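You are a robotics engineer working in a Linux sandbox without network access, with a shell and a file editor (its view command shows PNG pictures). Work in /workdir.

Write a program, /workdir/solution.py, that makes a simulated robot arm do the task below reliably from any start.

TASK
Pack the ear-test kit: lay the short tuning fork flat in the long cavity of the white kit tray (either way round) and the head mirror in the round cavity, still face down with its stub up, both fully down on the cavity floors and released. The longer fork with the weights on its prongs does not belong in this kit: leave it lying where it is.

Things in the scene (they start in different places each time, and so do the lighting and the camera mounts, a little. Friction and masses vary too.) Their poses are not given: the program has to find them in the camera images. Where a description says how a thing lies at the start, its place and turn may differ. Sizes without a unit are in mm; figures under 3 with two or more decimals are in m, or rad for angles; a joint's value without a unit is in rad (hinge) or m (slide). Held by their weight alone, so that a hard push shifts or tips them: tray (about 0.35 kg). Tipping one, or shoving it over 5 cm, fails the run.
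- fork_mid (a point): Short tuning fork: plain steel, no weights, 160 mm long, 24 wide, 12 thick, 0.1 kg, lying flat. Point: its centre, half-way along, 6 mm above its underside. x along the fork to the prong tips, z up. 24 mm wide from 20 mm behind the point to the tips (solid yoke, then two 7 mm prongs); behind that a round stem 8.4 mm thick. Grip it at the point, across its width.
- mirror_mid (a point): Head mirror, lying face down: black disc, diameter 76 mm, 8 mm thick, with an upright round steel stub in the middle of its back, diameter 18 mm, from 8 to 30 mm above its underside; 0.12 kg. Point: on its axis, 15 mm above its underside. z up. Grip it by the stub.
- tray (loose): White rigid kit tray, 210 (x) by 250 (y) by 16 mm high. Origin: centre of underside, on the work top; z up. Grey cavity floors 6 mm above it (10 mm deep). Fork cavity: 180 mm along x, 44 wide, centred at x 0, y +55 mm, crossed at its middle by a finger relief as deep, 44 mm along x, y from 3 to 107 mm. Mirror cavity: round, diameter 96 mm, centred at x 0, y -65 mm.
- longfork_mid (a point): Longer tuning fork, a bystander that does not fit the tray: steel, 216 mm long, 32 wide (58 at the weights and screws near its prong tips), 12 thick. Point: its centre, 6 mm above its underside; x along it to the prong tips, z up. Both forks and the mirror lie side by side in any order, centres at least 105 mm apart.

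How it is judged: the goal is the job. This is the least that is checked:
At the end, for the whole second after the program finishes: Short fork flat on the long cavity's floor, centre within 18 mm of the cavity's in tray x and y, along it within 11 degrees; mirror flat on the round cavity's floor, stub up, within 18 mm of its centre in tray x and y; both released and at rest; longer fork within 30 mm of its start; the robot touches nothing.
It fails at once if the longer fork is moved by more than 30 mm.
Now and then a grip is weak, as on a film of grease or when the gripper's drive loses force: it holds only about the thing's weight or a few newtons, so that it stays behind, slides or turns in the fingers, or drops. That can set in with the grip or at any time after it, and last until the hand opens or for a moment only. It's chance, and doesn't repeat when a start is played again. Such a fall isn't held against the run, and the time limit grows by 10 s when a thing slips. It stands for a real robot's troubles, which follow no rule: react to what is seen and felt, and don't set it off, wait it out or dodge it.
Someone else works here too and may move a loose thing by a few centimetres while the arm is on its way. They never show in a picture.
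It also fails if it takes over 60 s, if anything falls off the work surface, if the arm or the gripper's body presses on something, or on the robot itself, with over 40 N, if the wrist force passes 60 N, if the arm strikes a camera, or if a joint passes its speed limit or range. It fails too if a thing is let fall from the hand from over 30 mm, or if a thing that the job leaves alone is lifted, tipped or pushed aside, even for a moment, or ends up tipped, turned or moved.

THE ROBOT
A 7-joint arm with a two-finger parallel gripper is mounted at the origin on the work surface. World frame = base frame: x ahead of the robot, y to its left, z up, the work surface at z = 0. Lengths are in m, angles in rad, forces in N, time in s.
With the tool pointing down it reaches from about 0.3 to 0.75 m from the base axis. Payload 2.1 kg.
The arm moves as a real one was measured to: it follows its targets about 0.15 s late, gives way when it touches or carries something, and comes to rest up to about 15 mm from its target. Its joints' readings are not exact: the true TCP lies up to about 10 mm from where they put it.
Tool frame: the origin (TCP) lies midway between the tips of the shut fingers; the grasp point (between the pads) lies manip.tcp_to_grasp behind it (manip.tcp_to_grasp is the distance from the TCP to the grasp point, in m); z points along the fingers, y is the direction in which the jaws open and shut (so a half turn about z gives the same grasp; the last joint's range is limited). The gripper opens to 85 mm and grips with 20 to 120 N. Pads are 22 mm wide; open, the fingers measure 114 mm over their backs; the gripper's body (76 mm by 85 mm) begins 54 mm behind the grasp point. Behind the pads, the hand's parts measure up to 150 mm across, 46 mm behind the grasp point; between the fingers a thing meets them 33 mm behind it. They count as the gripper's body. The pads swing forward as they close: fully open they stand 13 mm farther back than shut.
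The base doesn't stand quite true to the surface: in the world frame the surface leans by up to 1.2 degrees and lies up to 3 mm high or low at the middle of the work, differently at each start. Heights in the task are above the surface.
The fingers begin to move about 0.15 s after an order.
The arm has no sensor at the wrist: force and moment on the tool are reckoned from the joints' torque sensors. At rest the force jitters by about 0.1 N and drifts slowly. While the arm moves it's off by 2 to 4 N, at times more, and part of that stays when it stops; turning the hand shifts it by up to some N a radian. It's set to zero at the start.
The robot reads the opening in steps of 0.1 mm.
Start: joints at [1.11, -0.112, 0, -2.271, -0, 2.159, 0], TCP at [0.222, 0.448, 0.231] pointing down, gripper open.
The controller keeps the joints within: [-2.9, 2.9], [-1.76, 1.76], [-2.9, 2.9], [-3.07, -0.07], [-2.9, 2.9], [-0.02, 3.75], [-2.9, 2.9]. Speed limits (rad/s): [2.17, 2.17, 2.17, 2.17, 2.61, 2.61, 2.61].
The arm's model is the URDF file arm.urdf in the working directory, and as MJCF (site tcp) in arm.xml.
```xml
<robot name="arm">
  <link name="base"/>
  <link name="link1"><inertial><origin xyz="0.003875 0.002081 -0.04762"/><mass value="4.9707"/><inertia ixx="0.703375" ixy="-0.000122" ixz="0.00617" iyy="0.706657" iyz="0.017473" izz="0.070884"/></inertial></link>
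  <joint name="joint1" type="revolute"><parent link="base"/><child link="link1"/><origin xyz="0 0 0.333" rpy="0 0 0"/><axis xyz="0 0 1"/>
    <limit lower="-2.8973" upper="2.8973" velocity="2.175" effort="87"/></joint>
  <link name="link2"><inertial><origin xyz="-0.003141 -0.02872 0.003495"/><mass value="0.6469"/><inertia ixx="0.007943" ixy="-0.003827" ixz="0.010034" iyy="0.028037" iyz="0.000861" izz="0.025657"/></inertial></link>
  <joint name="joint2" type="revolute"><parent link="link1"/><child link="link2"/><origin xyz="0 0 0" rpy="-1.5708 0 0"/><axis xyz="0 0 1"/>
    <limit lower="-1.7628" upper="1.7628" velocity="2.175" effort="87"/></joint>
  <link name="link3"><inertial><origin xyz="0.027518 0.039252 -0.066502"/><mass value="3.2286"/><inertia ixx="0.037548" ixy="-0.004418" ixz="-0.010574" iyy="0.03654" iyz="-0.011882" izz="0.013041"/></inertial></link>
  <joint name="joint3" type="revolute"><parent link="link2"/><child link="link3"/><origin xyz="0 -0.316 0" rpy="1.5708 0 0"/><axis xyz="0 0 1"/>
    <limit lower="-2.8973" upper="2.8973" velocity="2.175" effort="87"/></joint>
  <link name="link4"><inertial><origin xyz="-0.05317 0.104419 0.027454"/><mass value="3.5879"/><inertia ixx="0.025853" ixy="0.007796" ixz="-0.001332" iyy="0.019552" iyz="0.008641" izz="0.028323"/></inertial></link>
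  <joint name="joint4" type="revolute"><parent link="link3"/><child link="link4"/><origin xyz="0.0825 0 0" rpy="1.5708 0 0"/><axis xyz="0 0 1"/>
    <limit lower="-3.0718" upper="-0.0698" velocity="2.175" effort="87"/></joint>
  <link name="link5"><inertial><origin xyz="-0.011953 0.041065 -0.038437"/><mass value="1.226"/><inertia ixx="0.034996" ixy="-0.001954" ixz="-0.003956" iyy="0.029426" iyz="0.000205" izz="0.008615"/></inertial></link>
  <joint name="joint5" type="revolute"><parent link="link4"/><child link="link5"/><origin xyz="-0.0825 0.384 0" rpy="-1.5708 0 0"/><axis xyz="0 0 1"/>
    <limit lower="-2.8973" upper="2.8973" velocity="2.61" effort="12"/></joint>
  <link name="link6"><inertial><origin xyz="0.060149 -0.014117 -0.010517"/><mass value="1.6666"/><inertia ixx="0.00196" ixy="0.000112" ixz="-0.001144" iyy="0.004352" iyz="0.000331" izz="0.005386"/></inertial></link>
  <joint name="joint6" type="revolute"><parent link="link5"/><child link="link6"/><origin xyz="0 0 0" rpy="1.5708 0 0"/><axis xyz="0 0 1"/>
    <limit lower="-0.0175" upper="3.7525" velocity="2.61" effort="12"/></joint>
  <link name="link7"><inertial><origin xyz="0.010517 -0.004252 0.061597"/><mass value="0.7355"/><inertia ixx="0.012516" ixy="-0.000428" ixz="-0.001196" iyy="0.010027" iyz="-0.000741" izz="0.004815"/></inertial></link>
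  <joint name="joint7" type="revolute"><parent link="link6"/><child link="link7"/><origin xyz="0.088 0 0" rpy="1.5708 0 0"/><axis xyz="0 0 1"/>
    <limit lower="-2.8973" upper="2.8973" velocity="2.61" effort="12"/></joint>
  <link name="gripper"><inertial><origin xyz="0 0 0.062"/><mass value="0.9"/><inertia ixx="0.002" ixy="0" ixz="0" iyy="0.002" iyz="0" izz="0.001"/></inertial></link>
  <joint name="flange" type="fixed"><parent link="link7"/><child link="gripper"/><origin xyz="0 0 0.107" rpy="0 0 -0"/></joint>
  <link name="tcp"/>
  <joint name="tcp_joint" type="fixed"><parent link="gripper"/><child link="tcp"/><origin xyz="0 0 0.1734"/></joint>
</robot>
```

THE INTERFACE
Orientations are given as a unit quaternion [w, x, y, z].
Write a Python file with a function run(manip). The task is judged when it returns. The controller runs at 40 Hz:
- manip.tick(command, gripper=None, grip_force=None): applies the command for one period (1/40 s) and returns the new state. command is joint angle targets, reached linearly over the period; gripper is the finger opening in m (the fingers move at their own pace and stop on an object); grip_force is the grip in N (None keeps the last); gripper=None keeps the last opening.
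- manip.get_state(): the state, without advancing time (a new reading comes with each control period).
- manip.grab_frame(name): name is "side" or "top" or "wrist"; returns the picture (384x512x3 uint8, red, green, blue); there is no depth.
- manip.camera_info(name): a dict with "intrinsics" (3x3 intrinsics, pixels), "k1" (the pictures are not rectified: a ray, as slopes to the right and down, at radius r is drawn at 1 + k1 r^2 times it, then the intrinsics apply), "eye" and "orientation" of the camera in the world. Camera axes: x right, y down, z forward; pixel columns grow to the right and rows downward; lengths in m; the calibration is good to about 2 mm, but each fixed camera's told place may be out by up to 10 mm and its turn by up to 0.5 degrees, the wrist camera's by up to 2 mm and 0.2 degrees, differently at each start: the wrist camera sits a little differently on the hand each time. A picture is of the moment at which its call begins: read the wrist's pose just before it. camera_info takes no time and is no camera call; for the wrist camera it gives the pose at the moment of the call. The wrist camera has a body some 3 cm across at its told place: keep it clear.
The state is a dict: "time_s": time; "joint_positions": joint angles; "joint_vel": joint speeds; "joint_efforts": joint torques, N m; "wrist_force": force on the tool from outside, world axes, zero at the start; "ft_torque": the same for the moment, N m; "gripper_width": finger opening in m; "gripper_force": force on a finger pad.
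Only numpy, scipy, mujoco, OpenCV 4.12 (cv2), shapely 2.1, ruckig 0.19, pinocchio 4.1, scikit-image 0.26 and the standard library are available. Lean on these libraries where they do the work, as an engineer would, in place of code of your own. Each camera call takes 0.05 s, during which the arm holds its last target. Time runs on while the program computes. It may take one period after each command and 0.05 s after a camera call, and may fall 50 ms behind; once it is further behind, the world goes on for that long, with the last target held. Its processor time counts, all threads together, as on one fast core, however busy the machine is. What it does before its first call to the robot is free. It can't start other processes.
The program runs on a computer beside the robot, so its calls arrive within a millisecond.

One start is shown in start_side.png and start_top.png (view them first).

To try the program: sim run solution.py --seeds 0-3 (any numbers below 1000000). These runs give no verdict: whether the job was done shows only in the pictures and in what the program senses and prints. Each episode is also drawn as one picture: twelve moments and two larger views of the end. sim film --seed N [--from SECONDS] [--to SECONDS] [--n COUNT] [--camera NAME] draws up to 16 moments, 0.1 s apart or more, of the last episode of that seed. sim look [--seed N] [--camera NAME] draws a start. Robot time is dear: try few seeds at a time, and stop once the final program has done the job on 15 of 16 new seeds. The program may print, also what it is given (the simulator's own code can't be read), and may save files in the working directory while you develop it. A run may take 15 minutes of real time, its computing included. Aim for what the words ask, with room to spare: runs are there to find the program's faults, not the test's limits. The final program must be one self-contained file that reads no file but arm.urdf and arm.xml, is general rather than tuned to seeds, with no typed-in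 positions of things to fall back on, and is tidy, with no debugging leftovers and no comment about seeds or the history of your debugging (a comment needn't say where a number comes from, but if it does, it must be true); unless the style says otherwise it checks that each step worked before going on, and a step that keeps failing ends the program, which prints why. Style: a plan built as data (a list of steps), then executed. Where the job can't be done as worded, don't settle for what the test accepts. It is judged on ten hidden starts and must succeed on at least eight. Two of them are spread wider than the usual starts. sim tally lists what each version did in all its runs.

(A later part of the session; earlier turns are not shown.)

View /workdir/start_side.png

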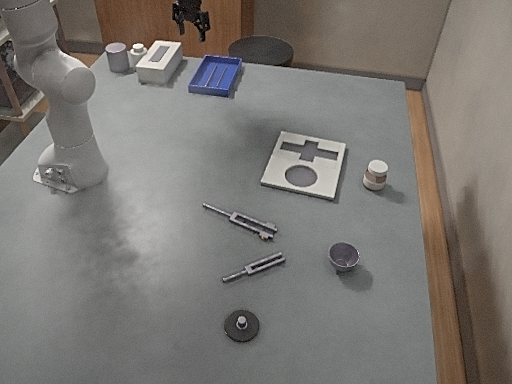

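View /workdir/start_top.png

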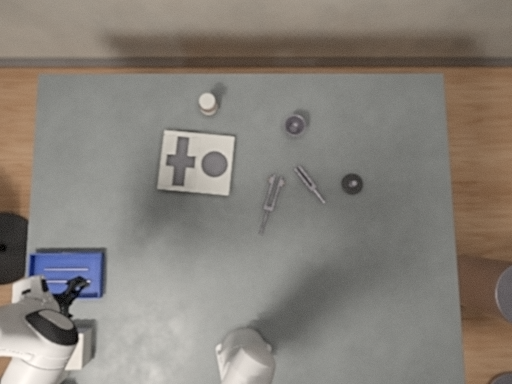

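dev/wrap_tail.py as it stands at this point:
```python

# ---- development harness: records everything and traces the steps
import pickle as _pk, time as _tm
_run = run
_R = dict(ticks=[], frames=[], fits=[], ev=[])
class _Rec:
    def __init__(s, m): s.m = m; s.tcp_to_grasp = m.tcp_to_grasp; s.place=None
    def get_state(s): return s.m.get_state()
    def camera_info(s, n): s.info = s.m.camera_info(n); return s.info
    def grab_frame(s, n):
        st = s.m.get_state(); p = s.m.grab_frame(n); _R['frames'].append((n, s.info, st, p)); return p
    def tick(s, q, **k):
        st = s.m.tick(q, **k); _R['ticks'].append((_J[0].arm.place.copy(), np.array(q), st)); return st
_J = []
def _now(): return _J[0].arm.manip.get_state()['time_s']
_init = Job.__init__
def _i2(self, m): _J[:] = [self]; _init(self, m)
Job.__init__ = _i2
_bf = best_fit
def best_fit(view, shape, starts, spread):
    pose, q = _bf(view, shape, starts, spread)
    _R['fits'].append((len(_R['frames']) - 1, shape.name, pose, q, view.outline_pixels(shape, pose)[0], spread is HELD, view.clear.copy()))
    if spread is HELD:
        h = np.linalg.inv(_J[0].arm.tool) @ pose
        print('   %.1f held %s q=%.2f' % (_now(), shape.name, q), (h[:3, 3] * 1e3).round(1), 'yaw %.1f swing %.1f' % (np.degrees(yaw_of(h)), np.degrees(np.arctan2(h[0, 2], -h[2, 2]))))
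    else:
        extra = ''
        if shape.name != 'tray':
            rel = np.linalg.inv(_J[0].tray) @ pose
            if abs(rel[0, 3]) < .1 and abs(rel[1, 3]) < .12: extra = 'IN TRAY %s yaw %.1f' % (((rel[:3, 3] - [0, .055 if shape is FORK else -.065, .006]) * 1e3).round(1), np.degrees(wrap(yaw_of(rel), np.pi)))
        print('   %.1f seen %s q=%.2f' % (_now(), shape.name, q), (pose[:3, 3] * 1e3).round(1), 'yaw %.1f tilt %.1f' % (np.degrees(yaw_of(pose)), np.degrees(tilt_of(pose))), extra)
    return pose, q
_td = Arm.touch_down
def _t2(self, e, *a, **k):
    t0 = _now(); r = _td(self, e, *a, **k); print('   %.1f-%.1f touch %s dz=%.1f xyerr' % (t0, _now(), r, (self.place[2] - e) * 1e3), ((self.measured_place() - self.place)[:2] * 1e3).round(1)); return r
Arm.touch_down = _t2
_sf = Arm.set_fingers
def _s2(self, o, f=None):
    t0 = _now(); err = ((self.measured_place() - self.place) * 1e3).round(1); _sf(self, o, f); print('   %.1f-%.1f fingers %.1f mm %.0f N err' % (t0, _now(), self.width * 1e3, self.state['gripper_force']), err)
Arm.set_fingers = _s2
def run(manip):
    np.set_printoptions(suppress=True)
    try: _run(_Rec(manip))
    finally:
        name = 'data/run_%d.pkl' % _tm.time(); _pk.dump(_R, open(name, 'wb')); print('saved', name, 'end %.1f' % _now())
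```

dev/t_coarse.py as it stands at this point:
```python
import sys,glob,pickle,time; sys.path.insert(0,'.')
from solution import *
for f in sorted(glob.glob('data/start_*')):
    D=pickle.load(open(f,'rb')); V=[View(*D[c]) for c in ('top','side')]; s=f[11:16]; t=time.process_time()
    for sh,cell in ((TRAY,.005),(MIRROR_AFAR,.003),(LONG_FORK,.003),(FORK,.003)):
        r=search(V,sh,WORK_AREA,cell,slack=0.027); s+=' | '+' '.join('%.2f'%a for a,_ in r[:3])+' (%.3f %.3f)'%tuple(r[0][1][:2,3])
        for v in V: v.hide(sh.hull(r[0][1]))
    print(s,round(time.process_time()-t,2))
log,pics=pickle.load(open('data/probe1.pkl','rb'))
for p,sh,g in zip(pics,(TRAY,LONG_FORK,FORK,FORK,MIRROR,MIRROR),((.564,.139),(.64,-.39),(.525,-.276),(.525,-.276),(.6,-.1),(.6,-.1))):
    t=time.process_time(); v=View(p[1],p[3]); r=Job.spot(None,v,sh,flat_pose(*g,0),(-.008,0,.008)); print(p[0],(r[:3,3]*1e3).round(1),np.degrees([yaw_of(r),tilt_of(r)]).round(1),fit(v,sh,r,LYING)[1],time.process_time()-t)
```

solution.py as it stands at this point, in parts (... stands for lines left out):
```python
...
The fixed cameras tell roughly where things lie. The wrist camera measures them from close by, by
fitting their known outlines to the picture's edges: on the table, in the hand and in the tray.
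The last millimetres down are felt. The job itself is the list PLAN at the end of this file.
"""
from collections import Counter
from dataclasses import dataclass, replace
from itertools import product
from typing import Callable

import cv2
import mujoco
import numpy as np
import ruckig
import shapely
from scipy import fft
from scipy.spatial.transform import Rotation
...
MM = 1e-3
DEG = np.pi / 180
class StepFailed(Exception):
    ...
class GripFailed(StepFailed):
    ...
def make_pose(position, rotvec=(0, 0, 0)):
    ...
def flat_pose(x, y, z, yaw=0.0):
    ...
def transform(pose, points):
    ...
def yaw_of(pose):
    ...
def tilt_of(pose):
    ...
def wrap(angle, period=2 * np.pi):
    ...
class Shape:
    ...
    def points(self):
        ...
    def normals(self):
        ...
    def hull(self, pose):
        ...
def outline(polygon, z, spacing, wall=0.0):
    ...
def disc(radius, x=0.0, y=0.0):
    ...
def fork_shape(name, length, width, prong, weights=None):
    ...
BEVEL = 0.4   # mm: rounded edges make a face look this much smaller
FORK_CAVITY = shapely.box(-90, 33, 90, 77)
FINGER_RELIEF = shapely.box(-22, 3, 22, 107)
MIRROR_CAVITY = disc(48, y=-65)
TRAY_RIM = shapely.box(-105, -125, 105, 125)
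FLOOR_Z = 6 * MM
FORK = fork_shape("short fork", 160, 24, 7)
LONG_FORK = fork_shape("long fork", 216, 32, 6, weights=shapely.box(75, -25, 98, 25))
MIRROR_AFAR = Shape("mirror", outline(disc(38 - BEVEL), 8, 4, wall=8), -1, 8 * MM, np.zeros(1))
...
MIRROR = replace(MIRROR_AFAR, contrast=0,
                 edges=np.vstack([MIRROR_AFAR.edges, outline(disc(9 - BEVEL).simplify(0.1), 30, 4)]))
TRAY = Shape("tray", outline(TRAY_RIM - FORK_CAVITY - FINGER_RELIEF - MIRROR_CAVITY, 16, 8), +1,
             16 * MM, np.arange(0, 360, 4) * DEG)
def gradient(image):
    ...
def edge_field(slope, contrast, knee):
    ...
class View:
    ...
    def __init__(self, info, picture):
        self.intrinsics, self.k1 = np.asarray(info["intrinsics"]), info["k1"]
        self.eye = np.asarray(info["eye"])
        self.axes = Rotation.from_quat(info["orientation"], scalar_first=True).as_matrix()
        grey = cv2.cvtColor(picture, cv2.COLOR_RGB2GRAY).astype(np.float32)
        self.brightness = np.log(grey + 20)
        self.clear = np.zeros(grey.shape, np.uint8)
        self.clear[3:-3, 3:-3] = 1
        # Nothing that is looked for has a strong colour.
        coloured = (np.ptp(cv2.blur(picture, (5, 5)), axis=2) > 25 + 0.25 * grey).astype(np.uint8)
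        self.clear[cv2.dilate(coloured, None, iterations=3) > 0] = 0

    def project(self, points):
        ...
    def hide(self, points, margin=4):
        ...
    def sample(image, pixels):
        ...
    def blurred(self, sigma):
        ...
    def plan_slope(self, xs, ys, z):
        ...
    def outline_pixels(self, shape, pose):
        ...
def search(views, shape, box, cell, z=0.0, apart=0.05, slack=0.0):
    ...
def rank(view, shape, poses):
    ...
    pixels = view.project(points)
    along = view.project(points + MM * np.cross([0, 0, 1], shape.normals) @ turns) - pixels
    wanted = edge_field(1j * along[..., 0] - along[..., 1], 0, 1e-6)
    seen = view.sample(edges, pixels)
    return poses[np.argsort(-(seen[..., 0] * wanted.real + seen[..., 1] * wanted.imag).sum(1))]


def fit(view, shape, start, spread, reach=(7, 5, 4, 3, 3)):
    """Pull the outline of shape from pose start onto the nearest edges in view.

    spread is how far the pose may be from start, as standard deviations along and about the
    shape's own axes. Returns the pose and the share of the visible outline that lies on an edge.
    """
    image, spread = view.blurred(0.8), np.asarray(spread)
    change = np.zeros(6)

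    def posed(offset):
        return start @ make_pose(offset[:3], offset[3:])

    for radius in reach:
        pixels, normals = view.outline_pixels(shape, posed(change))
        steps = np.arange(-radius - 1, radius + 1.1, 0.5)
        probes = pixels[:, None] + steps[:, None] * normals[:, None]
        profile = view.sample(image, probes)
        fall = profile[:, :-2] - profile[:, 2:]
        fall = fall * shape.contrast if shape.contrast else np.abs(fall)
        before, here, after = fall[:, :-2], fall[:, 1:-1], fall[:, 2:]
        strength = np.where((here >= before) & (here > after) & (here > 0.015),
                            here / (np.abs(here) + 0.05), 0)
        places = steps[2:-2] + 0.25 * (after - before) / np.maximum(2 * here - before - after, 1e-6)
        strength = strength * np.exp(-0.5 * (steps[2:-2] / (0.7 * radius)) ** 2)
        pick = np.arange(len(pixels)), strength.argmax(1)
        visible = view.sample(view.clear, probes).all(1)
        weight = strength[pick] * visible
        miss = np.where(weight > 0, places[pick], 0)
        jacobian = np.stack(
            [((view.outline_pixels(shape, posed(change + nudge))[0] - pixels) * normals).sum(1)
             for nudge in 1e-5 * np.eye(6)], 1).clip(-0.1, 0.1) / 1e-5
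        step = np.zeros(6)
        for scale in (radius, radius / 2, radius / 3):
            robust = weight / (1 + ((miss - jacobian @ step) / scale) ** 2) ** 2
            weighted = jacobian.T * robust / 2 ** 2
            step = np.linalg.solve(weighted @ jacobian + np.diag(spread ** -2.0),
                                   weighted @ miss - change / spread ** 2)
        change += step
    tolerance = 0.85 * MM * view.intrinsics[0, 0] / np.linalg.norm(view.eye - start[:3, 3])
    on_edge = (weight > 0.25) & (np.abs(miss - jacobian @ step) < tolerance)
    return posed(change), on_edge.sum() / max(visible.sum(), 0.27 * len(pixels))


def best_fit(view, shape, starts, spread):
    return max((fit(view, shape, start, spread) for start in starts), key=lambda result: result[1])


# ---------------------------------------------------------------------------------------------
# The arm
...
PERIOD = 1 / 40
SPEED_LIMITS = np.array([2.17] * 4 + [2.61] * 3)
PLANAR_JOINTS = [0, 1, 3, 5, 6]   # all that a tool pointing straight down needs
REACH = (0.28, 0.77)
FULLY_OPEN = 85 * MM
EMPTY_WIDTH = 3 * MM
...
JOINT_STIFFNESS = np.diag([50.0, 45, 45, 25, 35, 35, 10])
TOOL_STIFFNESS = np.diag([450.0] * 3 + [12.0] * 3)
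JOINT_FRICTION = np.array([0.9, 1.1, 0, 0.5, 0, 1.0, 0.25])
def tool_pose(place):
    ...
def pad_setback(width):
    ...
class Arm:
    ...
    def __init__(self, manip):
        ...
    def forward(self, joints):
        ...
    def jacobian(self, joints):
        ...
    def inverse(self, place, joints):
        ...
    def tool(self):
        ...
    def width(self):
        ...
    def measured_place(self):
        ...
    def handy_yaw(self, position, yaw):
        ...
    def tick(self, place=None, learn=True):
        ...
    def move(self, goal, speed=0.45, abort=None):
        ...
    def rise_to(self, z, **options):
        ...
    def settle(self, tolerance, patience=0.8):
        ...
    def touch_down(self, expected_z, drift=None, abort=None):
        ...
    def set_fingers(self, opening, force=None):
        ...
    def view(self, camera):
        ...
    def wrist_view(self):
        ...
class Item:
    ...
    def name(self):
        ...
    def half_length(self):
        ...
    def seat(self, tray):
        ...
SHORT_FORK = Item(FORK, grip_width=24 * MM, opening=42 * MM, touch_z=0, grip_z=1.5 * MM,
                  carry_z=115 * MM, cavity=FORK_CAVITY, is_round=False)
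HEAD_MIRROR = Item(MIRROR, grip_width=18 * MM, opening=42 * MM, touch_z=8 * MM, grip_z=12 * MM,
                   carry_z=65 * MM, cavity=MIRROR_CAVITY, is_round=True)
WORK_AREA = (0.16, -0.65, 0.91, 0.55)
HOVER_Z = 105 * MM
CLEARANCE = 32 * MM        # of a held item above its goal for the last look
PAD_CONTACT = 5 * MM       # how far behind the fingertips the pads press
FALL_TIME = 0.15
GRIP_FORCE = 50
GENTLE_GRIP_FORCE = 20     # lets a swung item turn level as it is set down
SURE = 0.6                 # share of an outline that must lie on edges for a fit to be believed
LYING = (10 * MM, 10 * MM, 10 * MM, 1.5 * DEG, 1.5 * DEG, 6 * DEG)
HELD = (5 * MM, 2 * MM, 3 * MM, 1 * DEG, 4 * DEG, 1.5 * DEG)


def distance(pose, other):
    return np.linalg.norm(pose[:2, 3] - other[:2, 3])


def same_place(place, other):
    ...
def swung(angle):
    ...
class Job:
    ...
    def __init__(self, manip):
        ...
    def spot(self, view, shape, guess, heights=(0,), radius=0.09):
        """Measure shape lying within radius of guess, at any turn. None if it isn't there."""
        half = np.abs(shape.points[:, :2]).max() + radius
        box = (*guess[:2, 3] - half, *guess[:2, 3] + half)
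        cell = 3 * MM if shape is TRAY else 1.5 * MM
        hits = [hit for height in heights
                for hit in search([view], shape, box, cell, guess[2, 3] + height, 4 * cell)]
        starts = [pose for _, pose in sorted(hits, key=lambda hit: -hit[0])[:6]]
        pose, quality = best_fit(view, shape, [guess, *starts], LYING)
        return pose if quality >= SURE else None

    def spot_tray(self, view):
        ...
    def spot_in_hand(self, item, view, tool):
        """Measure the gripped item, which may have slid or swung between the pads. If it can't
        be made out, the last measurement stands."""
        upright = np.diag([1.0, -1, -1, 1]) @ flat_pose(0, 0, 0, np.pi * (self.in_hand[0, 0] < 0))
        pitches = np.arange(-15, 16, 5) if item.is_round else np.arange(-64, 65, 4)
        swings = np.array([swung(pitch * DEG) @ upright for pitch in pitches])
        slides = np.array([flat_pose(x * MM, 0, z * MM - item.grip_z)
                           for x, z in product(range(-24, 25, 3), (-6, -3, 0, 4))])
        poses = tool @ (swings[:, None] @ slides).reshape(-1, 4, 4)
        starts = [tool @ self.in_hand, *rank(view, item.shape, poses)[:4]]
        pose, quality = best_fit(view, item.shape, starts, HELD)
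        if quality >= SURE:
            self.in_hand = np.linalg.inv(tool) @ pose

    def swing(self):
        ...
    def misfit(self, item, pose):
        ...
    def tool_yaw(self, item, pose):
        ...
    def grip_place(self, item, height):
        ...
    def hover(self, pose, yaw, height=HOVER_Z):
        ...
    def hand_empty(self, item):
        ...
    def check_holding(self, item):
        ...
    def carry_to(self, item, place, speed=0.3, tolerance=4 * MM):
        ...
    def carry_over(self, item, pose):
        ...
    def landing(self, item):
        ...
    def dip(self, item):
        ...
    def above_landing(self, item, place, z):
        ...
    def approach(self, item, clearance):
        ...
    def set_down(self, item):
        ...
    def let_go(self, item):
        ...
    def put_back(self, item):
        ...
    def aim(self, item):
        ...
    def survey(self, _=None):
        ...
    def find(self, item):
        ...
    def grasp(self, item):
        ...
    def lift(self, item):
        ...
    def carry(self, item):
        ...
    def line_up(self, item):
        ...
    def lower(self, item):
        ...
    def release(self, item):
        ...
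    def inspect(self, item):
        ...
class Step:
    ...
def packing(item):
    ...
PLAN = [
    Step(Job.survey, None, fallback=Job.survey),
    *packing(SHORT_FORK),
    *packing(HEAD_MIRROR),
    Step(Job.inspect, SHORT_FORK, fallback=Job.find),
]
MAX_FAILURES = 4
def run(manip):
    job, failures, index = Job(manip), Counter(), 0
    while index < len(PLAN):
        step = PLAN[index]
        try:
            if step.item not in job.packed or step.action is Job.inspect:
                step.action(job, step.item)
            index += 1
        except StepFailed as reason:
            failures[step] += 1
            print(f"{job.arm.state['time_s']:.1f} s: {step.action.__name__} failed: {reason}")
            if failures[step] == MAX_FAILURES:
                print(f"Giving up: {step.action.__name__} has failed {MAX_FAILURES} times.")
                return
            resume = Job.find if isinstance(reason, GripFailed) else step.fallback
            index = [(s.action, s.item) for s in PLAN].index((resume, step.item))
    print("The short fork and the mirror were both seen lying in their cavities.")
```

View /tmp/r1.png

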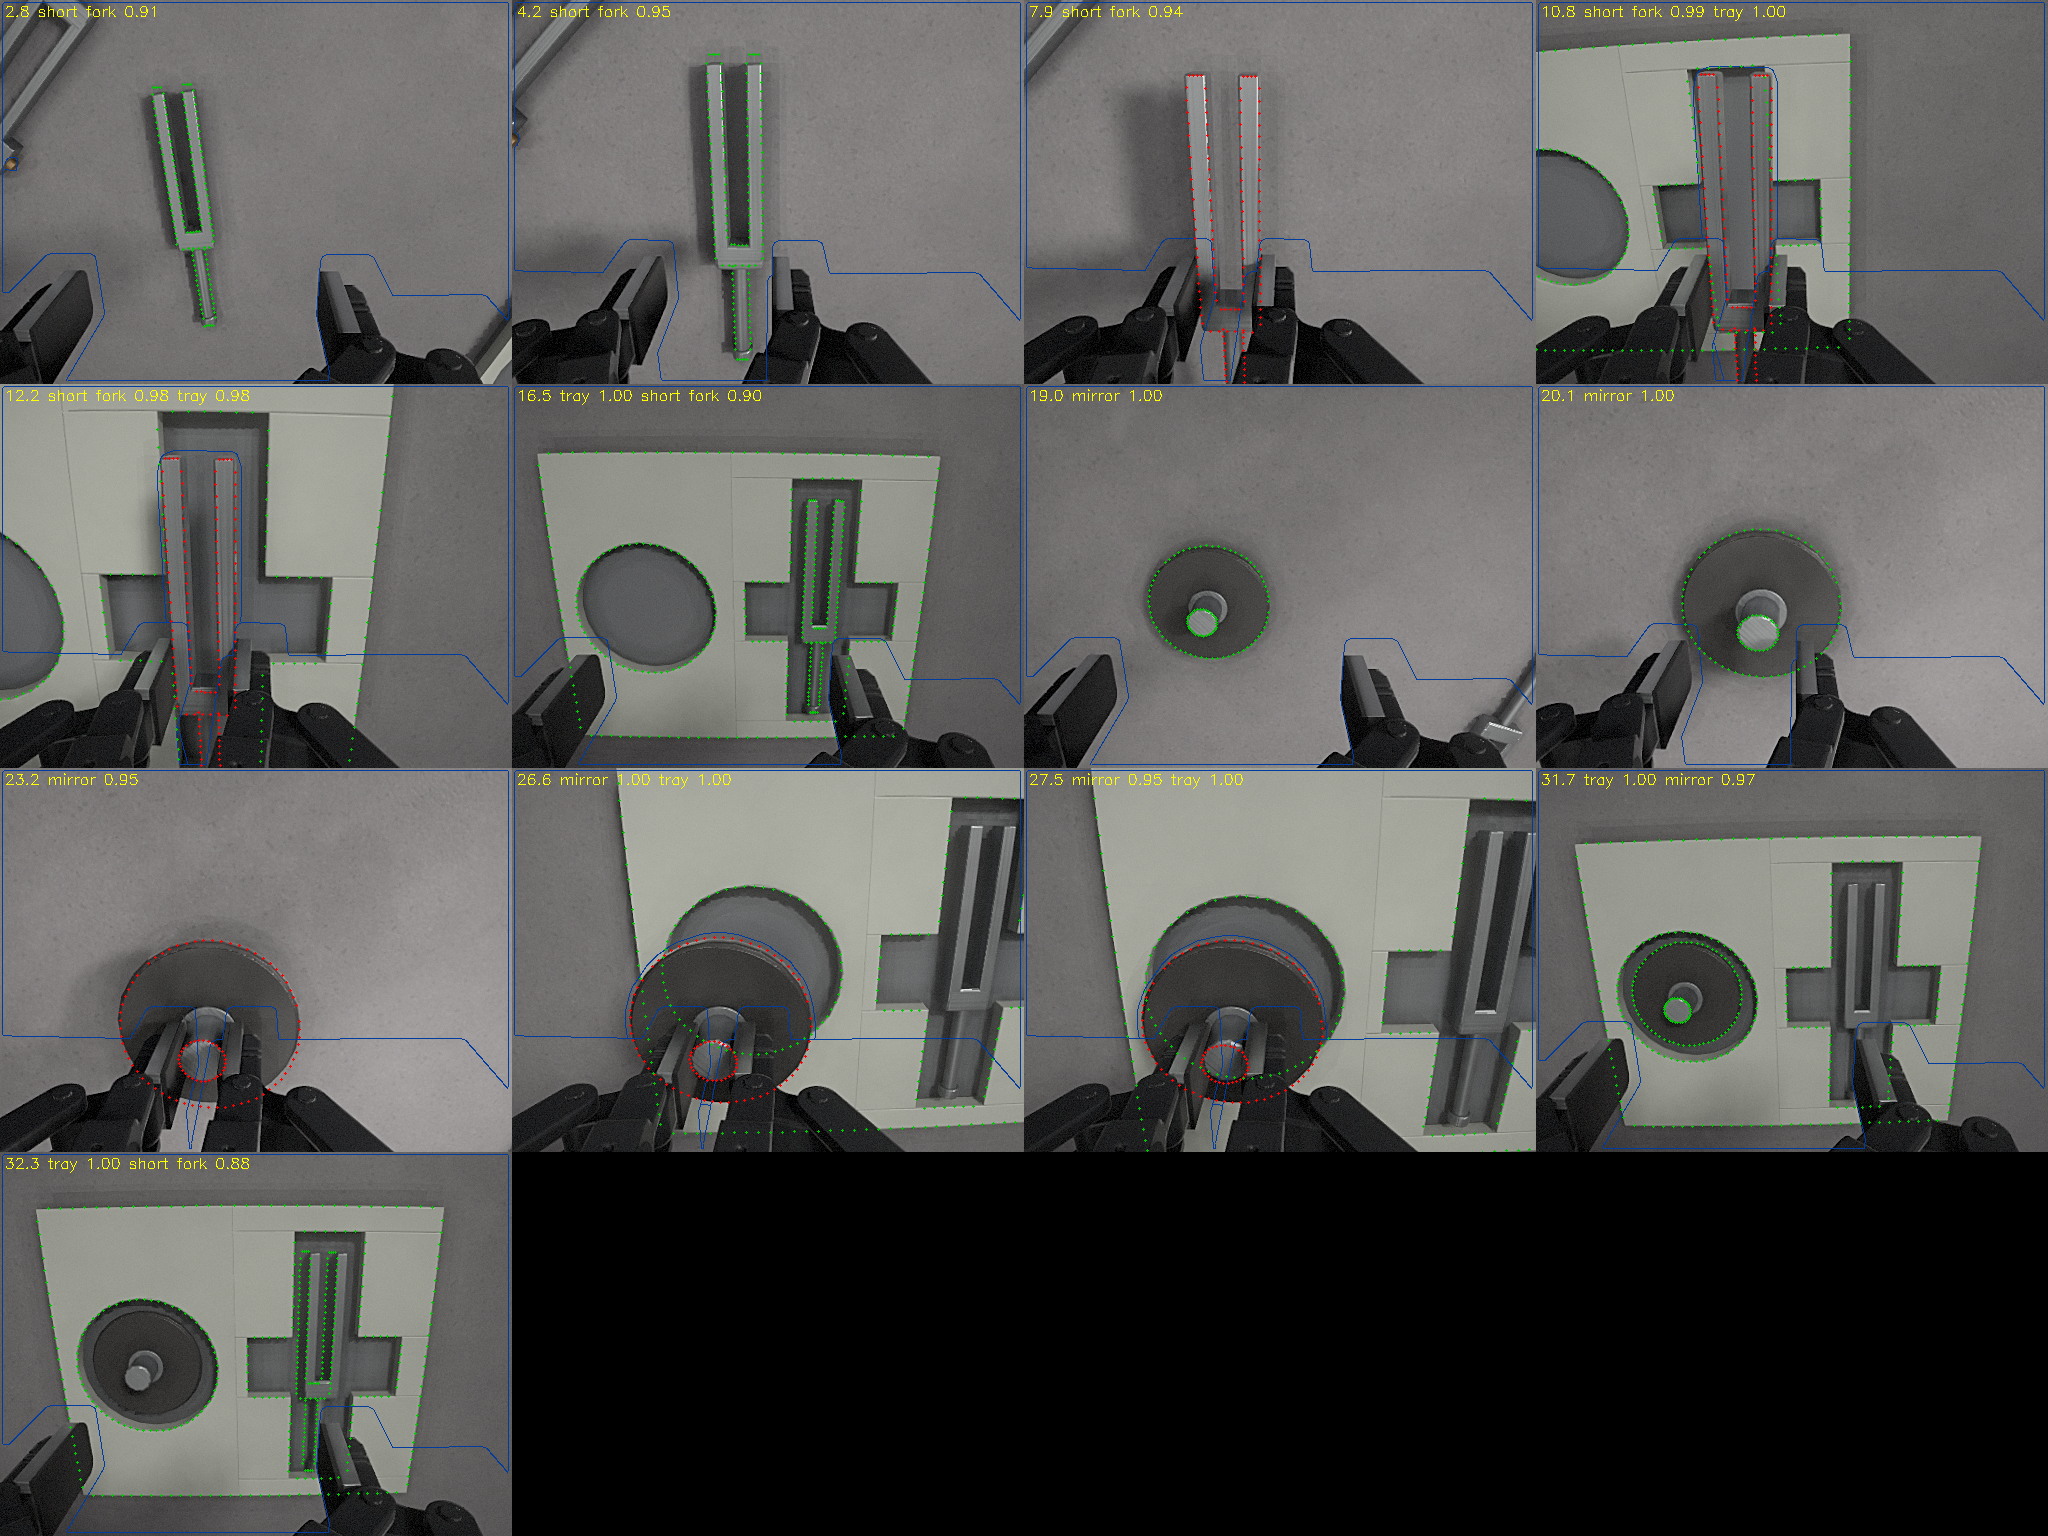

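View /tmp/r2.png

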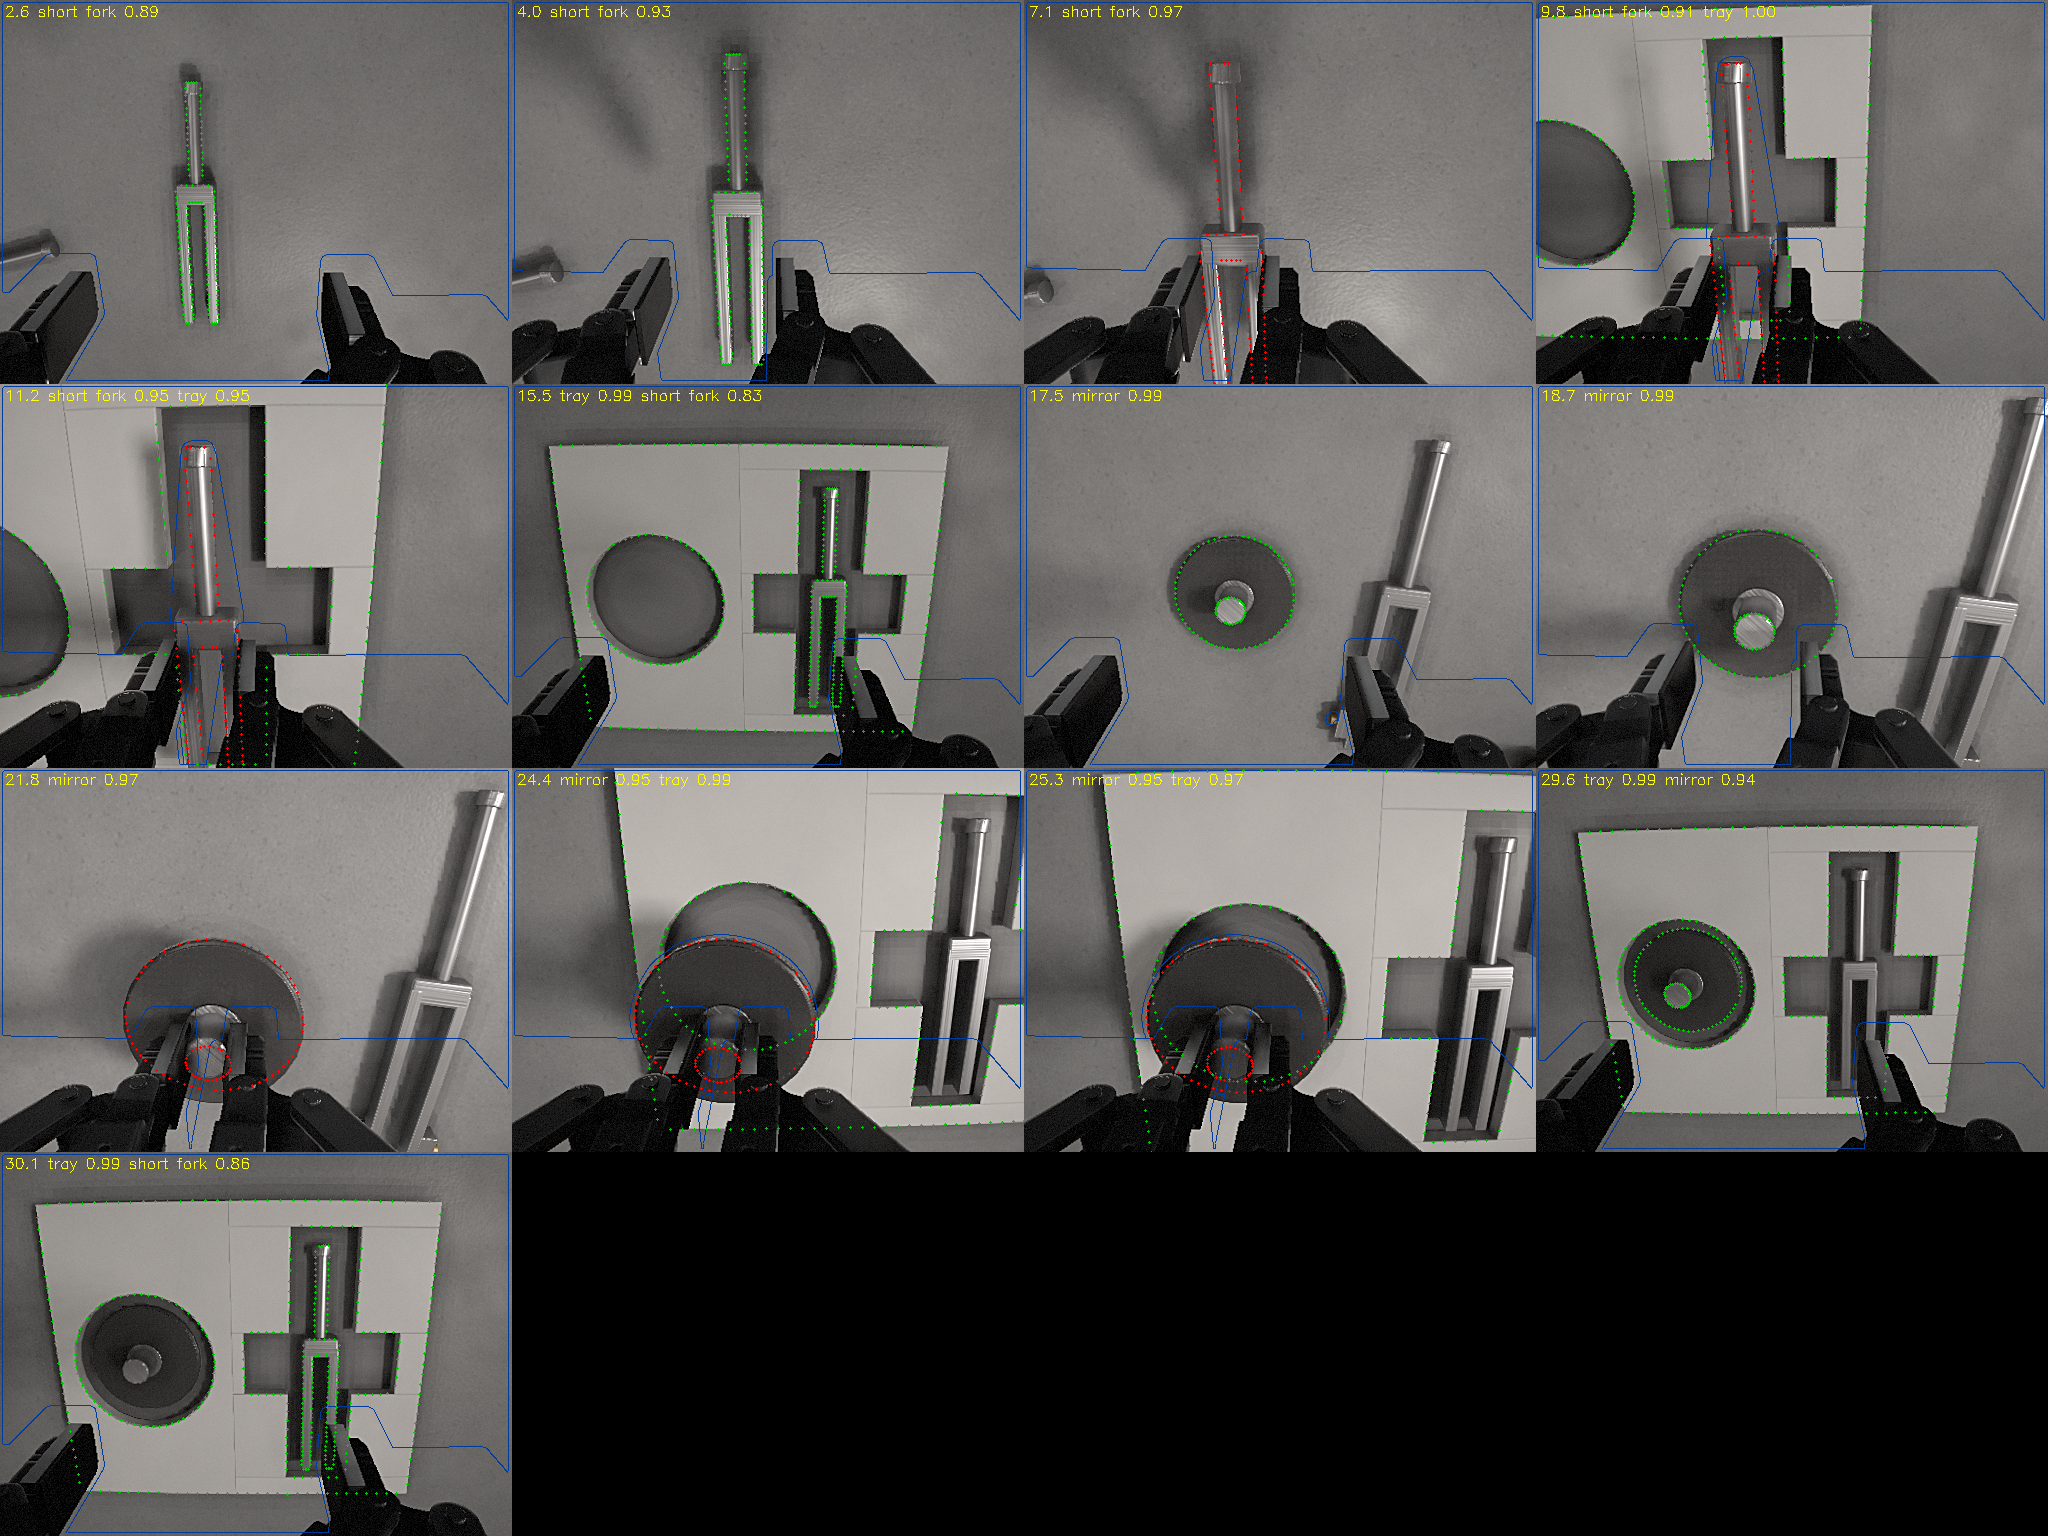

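```bash
cd /workdir; python - <<'E'
s=open('solution.py').read()
def rep(a,b):
    global s
    assert s.count(a)>=1,a
    s=s.replace(a,b)
rep('''def fit(view, shape, start, spread, reach=(7, 5, 4, 3, 3)):''','''class Fit(NamedTuple):
    pose: np.ndarray
    share: float       # of the visible outline that lies on an edge
    strength: float    # of those edges, for choosing between rival fits


def fit(view, shape, start, spread):''')
rep('for radius in reach:','for radius in (7, 5, 4, 3):')
rep('from typing import Callable','from typing import Callable, NamedTuple')
rep('''shape's own axes. Returns the pose and the share of the visible outline that lies on an edge.
''','''shape's own axes.
''')
rep('here / (np.abs(here) + 0.05), 0)','here / (np.abs(here) + 0.1), 0)')
rep('''        strength = strength * np.exp(-0.5 * (steps[2:-2] / (0.7 * radius)) ** 2)
        pick = np.arange(len(pixels)), strength.argmax(1)
''','''        nearness = np.exp(-0.5 * (steps[2:-2] / (0.7 * radius)) ** 2)
        pick = np.arange(len(pixels)), (strength * nearness).argmax(1)
''')
rep('''    on_edge = (weight > 0.25) & (np.abs(miss - jacobian @ step) < tolerance)
    return posed(change), on_edge.sum() / max(visible.sum(), 0.27 * len(pixels))''','''    miss = (miss - jacobian @ step) / tolerance
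    count = max(visible.sum(), 0.27 * len(pixels))
    return Fit(posed(change), np.sum((weight > 0.17) & (np.abs(miss) < 1)) / count,
               np.sum(weight * np.exp(-0.5 * miss ** 2)) / count)''')
rep('key=lambda result: result[1])','key=lambda f: f.strength)')
rep('''        pose, quality = best_fit(view, shape, [guess, *starts], LYING)
        return pose if quality >= SURE else None''','''        best = best_fit(view, shape, [guess, *starts], LYING)
        return best.pose if best.share >= SURE else None''')
rep('np.arange(-15, 16, 5) if item.is_round else np.arange(-64, 65, 4)','[0] if item.is_round else range(-64, 65, 4)')
rep('''        starts = [tool @ self.in_hand, *rank(view, item.shape, poses)[:4]]
        pose, quality = best_fit(view, item.shape, starts, HELD)
        if quality >= SURE:
            self.in_hand = np.linalg.inv(tool) @ pose
''','''        unmoved = best_fit(view, item.shape, [tool @ self.in_hand], HELD)
        moved = best_fit(view, item.shape, rank(view, item.shape, poses)[:5], HELD)
        best = moved if moved.strength > 1.2 * unmoved.strength else unmoved
        if best.share >= SURE:
            self.in_hand = np.linalg.inv(tool) @ best.pose
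''')
rep('HELD = (5 * MM, 2 * MM, 3 * MM, 1 * DEG, 4 * DEG, 1.5 * DEG)','HELD = (3 * MM, 1.5 * MM, 1.5 * MM, 1 * DEG, 1 * DEG, 1 * DEG)')
open('solution.py','w').write(s)
w=open('dev/wrap_tail.py').read()
w=w.replace("pose, q = _bf(view, shape, starts, spread)","res = _bf(view, shape, starts, spread); pose, q = res.pose, res.share").replace("return pose, q","return res").replace("q=%.2f' % (_now(), shape.name, q)","q=%.2f s=%.2f' % (_now(), shape.name, q, res.strength)")
open('dev/wrap_tail.py','w').write(w)
E
cat > dev/replay.py <<'E'
import sys,pickle,glob,os; sys.path.insert(0,'.')
import solution as S; from solution import *
np.set_printoptions(suppress=True,precision=1)
class M:
    def get_state(s): return s.f[2]
    def camera_info(s,n): return s.f[1]
    def grab_frame(s,n): return s.f[3]
last=[]; bf=S.best_fit
def b2(*a): r=bf(*a); last.append(r); return r
S.best_fit=b2
rng=np.random.default_rng(0); ims=[]
for fn in sys.argv[1:]:
    R=pickle.load(open(fn,'rb')); m=M(); m.f=R['frames'][0]; J=Job(m); print(fn); done=set()
    for k,name,pose,q,px,held,_ in R['fits']:
        if name=='tray' or (k,name) in done: continue
        done.add((k,name))
        m.f=R['frames'][k]; v,tool=J.arm.wrist_view(); it=SHORT_FORK if 'fork' in name else HEAD_MIRROR
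        if held:
            h=np.linalg.inv(tool)@pose; J.in_hand=flat_pose(0,0,it.grip_z)@np.diag([1.,-1,-1,1])@flat_pose(0,0,0,np.pi*(h[0,0]<0))
            J.spot_in_hand(it,v,tool); print('  %.1f held'%m.f[2]['time_s'],name,J.in_hand[:3,3]*1e3,'swing %.1f'%np.degrees(J.swing()),['%.2f %.2f'%r[1:] for r in last[-2:]])
        else:
            o=[]
            for _ in range(4):
                g=flat_pose(*pose[:3,3]+rng.normal(size=3)*[.015,.015,.004],yaw_of(pose)+rng.normal()*.1)
                J.spot(v,it.shape,g,np.array([-8,0,8,16])*MM); r=last[-1]; o.append(np.r_[(r.pose[:3,3]-pose[:3,3])*1e3,r.share*100,r.strength*100])
            o=np.array(o); other=FORK if it is HEAD_MIRROR else MIRROR; J.spot(v,other,g,np.array([-8,0,8,16])*MM)
            print('  %.1f'%m.f[2]['time_s'],name,pose[:3,3]*1e3+o.mean(0)[:3],'range',np.ptp(o,axis=0)[:3],'q',o.min(0)[3:],'other %.2f %.2f'%last[-1][1:])
E
python dev/replay.py data/run_*
```

```text
data/run_1799219710.pkl
  3.0 short fork [ 517.2 -282.5    1.6] range [0.8 2.5 3.4] q [88.5 61.1] other 0.35 0.19
  4.4 short fork [ 516.3 -281.8   -0. ] range [0.2 0.1 1.7] q [94.6 60.8] other 0.54 0.20
  8.2 held short fork [-2.6  0.8  1. ] swing -0.3 ['0.99 0.62', '0.93 0.58']
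  11.4 held short fork [-2.7  0.2  0.5] swing 0.2 ['0.99 0.58', '0.96 0.57']
  12.7 held short fork [-2.7  0.4  0.7] swing 0.1 ['0.99 0.55', '0.95 0.56']
  17.3 short fork [576.8 186.4  13.7] range [0.1 0.  0.4] q [92.4 61.2] other 0.49 0.32
  18.7 mirror [ 598.5 -114.4    3.7] range [0.2 0.1 0.4] q [97.9 63.7] other 0.49 0.29
  19.9 mirror [ 597.4 -113.4    4.2] range [0.1 0.1 0.2] q [97.5 63.6] other 0.65 0.37
  23.7 held mirror [-2.3  0.2 12.2] swing 0.0 ['1.00 0.62', '0.97 0.63']
  26.2 held mirror [-2.4  0.4 11.7] swing 0.1 ['1.00 0.61', '0.88 0.64']
  27.4 held mirror [ 0.4  1.  11.6] swing 0.0 ['0.85 0.45', '0.78 0.47']
  31.5 mirror [549.8  69.1  12.3] range [0.1 0.1 0.4] q [93.8 59.7] other 0.92 0.62
  32.5 mirror [547.6  70.   12.4] range [0.2 0.2 0.4] q [91.7 54.9] other 0.95 0.66
  33.7 mirror [547.4  70.1  10.8] range [0.6 0.9 1.5] q [86.4 55.9] other 0.85 0.54
  35.2 mirror [548.   70.2  10.8] range [1.3 0.1 2.8] q [88.5 54.7] other 0.95 0.68
  36.4 mirror [547.5  70.1  10.8] range [0.5 0.8 1.3] q [88.6 57. ] other 0.85 0.54
  40.1 held mirror [-2.5  0.4 11.9] swing 0.1 ['1.00 0.59', '0.88 0.56']
  41.5 held mirror [-2.5  0.5 11.7] swing 0.2 ['0.90 0.66', '1.00 0.65']
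  42.7 held mirror [-2.3  0.3 11.8] swing 0.1 ['0.92 0.56', '0.79 0.48']
  47.0 mirror [549.6  69.4  12.5] range [0.2 0.2 0.5] q [94.8 59.2] other 0.97 0.67
  47.3 short fork [576.7 186.6  12.7] range [0.2 0.4 3.2] q [91.2 63.7] other 0.97 0.62
data/run_1799220028.pkl
  3.4 short fork [ 478.3 -406.8    0.4] range [0.2 0.1 0.6] q [97.3 66.2] other 0.32 0.14
  4.6 short fork [ 479.9 -404.9    0.7] range [0.1 0.  0.2] q [100.   63.3] other 0.30 0.10
  7.7 held short fork [0.3 0.3 1.2] swing 0.2 ['0.92 0.47', '0.91 0.48']
  11.1 held short fork [0.2 0.5 1. ] swing 0.2 ['0.97 0.58', '0.94 0.54']
  12.4 held short fork [0.2 0.6 1.2] swing 0.3 ['0.87 0.46', '0.90 0.46']
  16.7 short fork [615.3 155.   13.8] range [0.1 5.6 0.5] q [75.7 54.9] other 0.35 0.22
  18.3 mirror [ 520.3 -153.5   -1.3] range [0.3 0.1 0.5] q [91.7 62.7] other 0.88 0.53
  19.6 mirror [ 520.1 -152.5   -1. ] range [0.2 0.1 0.4] q [95. 61.] other 0.54 0.27
  22.9 held mirror [ 0.8  0.9 11.9] swing 0.1 ['0.97 0.64', '0.95 0.64']
  24.8 held mirror [ 0.8  1.1 12.1] swing 0.1 ['0.95 0.67', '0.95 0.67']
  25.8 held mirror [ 0.8  0.8 11.8] swing 0.1 ['0.95 0.63', '0.97 0.61']
  30.0 mirror [620.9  39.8   7.6] range [0.2 0.1 0.3] q [94.8 60.8] other 0.82 0.66
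  30.6 short fork [615.2 156.1  13.6] range [0.1 5.8 0.8] q [75.6 54. ] other 0.77 0.52
data/run_1799220030.pkl
  2.8 short fork [629.5 -80.9   3.5] range [0.2 0.1 0.7] q [87.2 59.2] other 0.32 0.16
  4.2 short fork [630.4 -79.7   0.9] range [1.  0.6 5.6] q [91.9 57.2] other 0.28 0.13
  7.9 held short fork [2.2 1.6 1.7] swing 0.1 ['0.98 0.56', '0.85 0.57']
  10.8 held short fork [0.4 1.7 1.9] swing 0.3 ['0.94 0.57', '0.94 0.56']
  12.2 held short fork [2.  1.3 1.7] swing 0.2 ['0.91 0.50', '0.84 0.48']
  16.5 short fork [570.6 338.7   7.4] range [0.2 0.3 1.4] q [79.1 48.6] other 0.28 0.19
  19.0 mirror [ 503.9 -430.4    2.6] range [0.4 0.1 0.7] q [100.   60.4] other 0.33 0.11
  20.1 mirror [ 503.9 -429.4    2.4] range [0.8 0.5 1.4] q [98.8 56.2] other 0.37 0.17
  23.2 held mirror [ 0.1  2.2 11.9] swing 0.1 ['0.82 0.54', '0.97 0.57']
  26.6 held mirror [ 0.2  2.2 12. ] swing -0.0 ['0.90 0.59', '1.00 0.60']
  27.5 held mirror [ 0.2  2.2 11.9] swing 0.0 ['0.95 0.56', '0.80 0.46']
  31.7 mirror [596.1 221.    7.5] range [0.1 0.  0.1] q [94.8 58.8] other 0.99 0.64
  32.3 short fork [570.2 339.    7.4] range [0.1 0.1 0.6] q [88.  55.6] other 0.96 0.58
data/run_1799220031.pkl
  2.6 short fork [ 452.3 -116.2    1. ] range [0.2 0.1 0.6] q [87.8 64.9] other 0.15 0.09
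  4.0 short fork [ 452.7 -115.7    1. ] range [0.2 0.1 0.9] q [94.4 63.7] other 0.39 0.23
  7.1 held short fork [-0.1  0.2  1.2] swing 0.1 ['0.94 0.54', '0.97 0.52']
  9.8 held short fork [0.  0.3 1.1] swing 0.1 ['0.89 0.44', '0.80 0.42']
  11.2 held short fork [-0.1  0.4  1.9] swing 0.1 ['0.95 0.44', '0.75 0.37']
  15.5 short fork [544.9 257.2  14.3] range [0.3 0.1 0.9] q [81.9 62. ] other 0.53 0.31
  17.5 mirror [ 612.6 -293.4   -1.9] range [0.2 0.1 0.4] q [97.9 61.5] other 0.59 0.36
  18.7 mirror [ 612.8 -292.6   -2.5] range [0.1 0.1 0.2] q [97.5 61.5] other 0.71 0.35
  21.8 held mirror [-0.4  0.5 12.1] swing 0.0 ['0.89 0.57', '0.95 0.60']
  24.4 held mirror [-0.3  0.8 12.3] swing -0.0 ['0.92 0.62', '0.92 0.66']
  25.3 held mirror [-0.2  0.6 12.2] swing 0.0 ['0.89 0.59', '0.90 0.59']
  29.6 mirror [520.4 139.6   8.2] range [0.4 0.4 1.1] q [92.7 57.4] other 0.81 0.62
  30.1 short fork [544.8 257.1  14.4] range [0.2 0.  0.5] q [83.1 62.5] other 0.97 0.59
```

```bash
cd /workdir; python - <<'E'
s=open('solution.py').read()
def rep(a,b):
    global s
    assert s.count(a)>=1,a
    s=s.replace(a,b)
rep('def fit(view, shape, start, spread):','def fit(view, shape, start, spread, least_visible):')
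rep('''shape's own axes.
''','''shape's own axes. A fit of which less than the share least_visible shows is marked down.
''')
rep('0.27 * len(pixels)','least_visible * len(pixels)')
rep('''def best_fit(view, shape, starts, spread):
    return max((fit(view, shape, start, spread) for start in starts), key=lambda f: f.strength)''','''def best_fit(view, shape, starts, spread, least_visible=0.27):
    return max((fit(view, shape, start, spread, least_visible) for start in starts),
               key=lambda result: result.strength)''')
rep('''        best = best_fit(view, shape, [guess, *starts], LYING)
''','''        least_visible = 0.27 if shape is TRAY else 0.7
        best = best_fit(view, shape, [guess, *starts], LYING, least_visible)
        # Shadows and side walls run parallel to the true edges: try once more to each side.
        starts = [best.pose @ flat_pose(*shift) for shift in SIDESTEPS]
        best = best_fit(view, shape, starts, LYING, least_visible)
''')
rep('''HELD = (3''','''SIDESTEPS = np.array([(0, 0, 0), (4, 0, 0), (-4, 0, 0), (0, 6, 0), (0, -6, 0)]) * MM
HELD = (3''')
rep('''        image, spread''' if False else "image, spread = view.blurred(0.8), np.asarray(spread)","spread = np.asarray(spread)")
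rep('profile = view.sample(image, probes)','profile = view.sample(view.smooth, probes)')
rep('''        self.clear = np.zeros''','''        self.smooth = self.blurred(0.8)
        self.clear = np.zeros''')
open('solution.py','w').write(s)
w=open('dev/wrap_tail.py').read()
w=w.replace("def best_fit(view, shape, starts, spread):","def best_fit(view, shape, starts, spread, *a):").replace("_bf(view, shape, starts, spread);","_bf(view, shape, starts, spread, *a);")
w=w.replace("    _R['fits'].append(","    if spread is LYING and len(starts) != len(SIDESTEPS): return res\n    _R['fits'].append(")
open('dev/wrap_tail.py','w').write(w)
E
python dev/replay.py data/run_* | grep -v held; python - <<'E'
import sys,pickle; sys.path.insert(0,'.')
import solution as S; from solution import *
bf=S.best_fit
def b2(*a): r=bf(*a); print(a[1].name,(r.pose[:3,3]*1e3).round(1),r[1:]); return r
S.best_fit=b2
log,pics=pickle.load(open('data/probe1.pkl','rb')); p=pics[1]
for z in (0,.01,.02): Job.spot(None,View(p[1],p[3]),FORK,flat_pose(.64,-.39,z),(-.008,0,.008,.016))
Job.spot(None,View(p[1],p[3]),LONG_FORK,flat_pose(.64,-.39,0),(-.008,0,.008,.016))
p=pics[0]
for g in ((.577,.186),(.55,.07),(.5,.13)):
  for sh in (FORK,MIRROR): Job.spot(None,View(p[1],p[3]),sh,flat_pose(*g,.009),(-.008,0,.008,.016))
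E
```

```text
data/run_1799219710.pkl
  3.0 short fork [ 516.7 -283.7   -0.6] range [0.2 0.1 1.5] q [91.2 61. ] other 0.38 0.19
  4.4 short fork [ 516.4 -281.8    0.5] range [0.2 0.1 1.7] q [94.6 60.9] other 0.22 0.11
  17.3 short fork [576.8 186.5  13.7] range [0.  0.  0.1] q [93.8 61.3] other 0.51 0.36
  18.7 mirror [ 598.6 -114.5    3.3] range [0.1 0.  0.1] q [96.9 63.8] other 0.50 0.28
  19.9 mirror [ 597.5 -113.6    3.9] range [0. 0. 0.] q [96.2 63.3] other 0.59 0.37
  31.5 mirror [550.1  68.8  11.7] range [0.  0.1 0.2] q [92.7 59.7] other 0.93 0.63
  32.5 mirror [547.8  69.9  12. ] range [0.3 0.2 0.5] q [87.5 54.4] other 0.98 0.67
  33.7 mirror [547.6  69.7  10.4] range [0.  0.2 0.1] q [92.7 57.3] other 0.84 0.54
  35.2 mirror [548.1  70.2  10.7] range [1.4 0.2 2.8] q [87.5 54.6] other 0.96 0.69
  36.4 mirror [547.6  69.7  10.5] range [0.  0.2 0.1] q [92.5 57.9] other 0.85 0.53
  47.0 mirror [549.8  69.1  12. ] range [0.  0.1 0.1] q [93.8 59. ] other 0.98 0.67
  47.3 short fork [576.7 186.6  12.5] range [0.2 0.3 2.9] q [91.9 63.8] other 0.98 0.62
data/run_1799220028.pkl
  3.4 short fork [ 478.3 -406.8    0.5] range [0.1 0.  0.2] q [96.6 66.2] other 0.31 0.15
  4.6 short fork [ 479.8 -404.9    0.9] range [0.  0.  0.1] q [100.   63.3] other 0.18 0.11
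  16.7 short fork [615.3 159.3  13.5] range [0.2 0.  0.4] q [93.  71.5] other 0.55 0.39
  18.3 mirror [ 520.4 -153.6   -1.6] range [0.1 0.  0.2] q [93.8 63.1] other 0.81 0.50
  19.6 mirror [ 520.3 -152.6   -1.3] range [0.1 0.  0.1] q [96.2 61.2] other 0.57 0.30
  30.0 mirror [621.2  39.7   7.2] range [0. 0. 0.] q [94.8 61.6] other 0.77 0.61
  30.6 short fork [615.1 158.9  13.4] range [0.1 0.1 0.1] q [89.8 68.7] other 0.77 0.52
data/run_1799220030.pkl
  2.8 short fork [631.  -80.3   0.5] range [0.3 0.6 2.4] q [87.2 58.9] other 0.30 0.16
  4.2 short fork [630.3 -79.9   0.3] range [1.  1.3 2.6] q [90.5 57.7] other 0.37 0.18
  16.5 short fork [570.8 338.8   6.9] range [0.1 0.1 0.2] q [79.1 48.7] other 0.29 0.22
  19.0 mirror [ 504.  -430.5    2.3] range [0.1 0.  0.1] q [100.   60.9] other 0.31 0.13
  20.1 mirror [ 503.7 -429.5    2.6] range [0.6 0.6 1.1] q [98.8 56.8] other 0.37 0.14
  31.7 mirror [596.5 220.8   6.8] range [0.1 0.  0.2] q [94.8 58.9] other 0.99 0.63
  32.3 short fork [570.3 339.1   6.9] range [0.1 0.1 0.1] q [87.9 55.5] other 0.96 0.58
data/run_1799220031.pkl
  2.6 short fork [ 452.4 -116.1    0.4] range [0.1 0.1 0.4] q [87.8 64.5] other 0.20 0.09
  4.0 short fork [ 452.6 -115.7    1.2] range [0.1 0.  0.3] q [97.2 64.1] other 0.52 0.27
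  15.5 short fork [544.9 257.2  14.4] range [0.1 0.  0.2] q [81.9 62. ] other 0.51 0.37
  17.5 mirror [ 612.7 -293.5   -2.2] range [0.1 0.  0.1] q [99.  61.5] other 0.53 0.36
  18.7 mirror [ 612.8 -292.7   -2.7] range [0.  0.  0.1] q [97.5 61.7] other 0.68 0.34
  29.6 mirror [520.5 139.6   8. ] range [0.1 0.1 0.2] q [92.7 57.6] other 0.82 0.61
  30.1 short fork [544.7 257.1  14.4] range [0.1 0.  0.2] q [82.2 62.6] other 0.99 0.59
short fork [ 632.1 -401.1   23. ] (np.float64(0.7027027027027027), np.float64(0.456883797606994))
short fork [ 631.  -400.4   27.4] (np.float64(0.7094594594594594), np.float64(0.47053013528910925))
short fork [ 630.9 -400.4   28. ] (np.float64(0.7162162162162162), np.float64(0.47480854101764763))
short fork [ 630.6 -400.2   29.1] (np.float64(0.7027027027027027), np.float64(0.47695573812919295))
short fork [ 630.2 -400.    30.5] (np.float64(0.7094594594594594), np.float64(0.4759548498516904))
short fork [ 630.5 -400.1   29.4] (np.float64(0.7027027027027027), np.float64(0.475475422983281))
long fork [ 638.5 -402.6   -1.9] (np.float64(0.786046511627907), np.float64(0.513278476253952))
long fork [ 639.8 -403.2   -5.5] (np.float64(0.7813953488372093), np.float64(0.5205955574761265))
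short fork [480.4 194.2  18.6] (np.float64(0.3310810810810811), np.float64(0.19949111624117988))
short fork [484.1 192.9  19.4] (np.float64(0.35135135135135137), np.float64(0.21411147214404783))
mirror [552.1  78.7  33.6] (np.float64(0.2604166666666667), np.float64(0.19460666656877437))
mirror [545.4  76.8  50.5] (np.float64(0.375), np.float64(0.24044611625594361))
short fork [517.1  17.1   9. ] (np.float64(0.2571428571428571), np.float64(0.17458566048516752))
short fork [518.7  23.1   9.1] (np.float64(0.2695035460992908), np.float64(0.19727058690534635))
mirror [552.2  78.7  31.3] (np.float64(0.28125), np.float64(0.1892186994997581))
mirror [545.5  76.8  50.2] (np.float64(0.375), np.float64(0.23579686512388054))
short fork [478.9 192.   25.4] (np.float64(0.32432432432432434), np.float64(0.18518026989682446))
short fork [480.1 192.4  23.7] (np.float64(0.32432432432432434), np.float64(0.20034222195586385))
mirror [552.7  78.5  30.5] (np.float64(0.2916666666666667), np.float64(0.19464925395294266))
mirror [545.9  76.7  49.3] (np.float64(0.3854166666666667), np.float64(0.23115773916032675))
```

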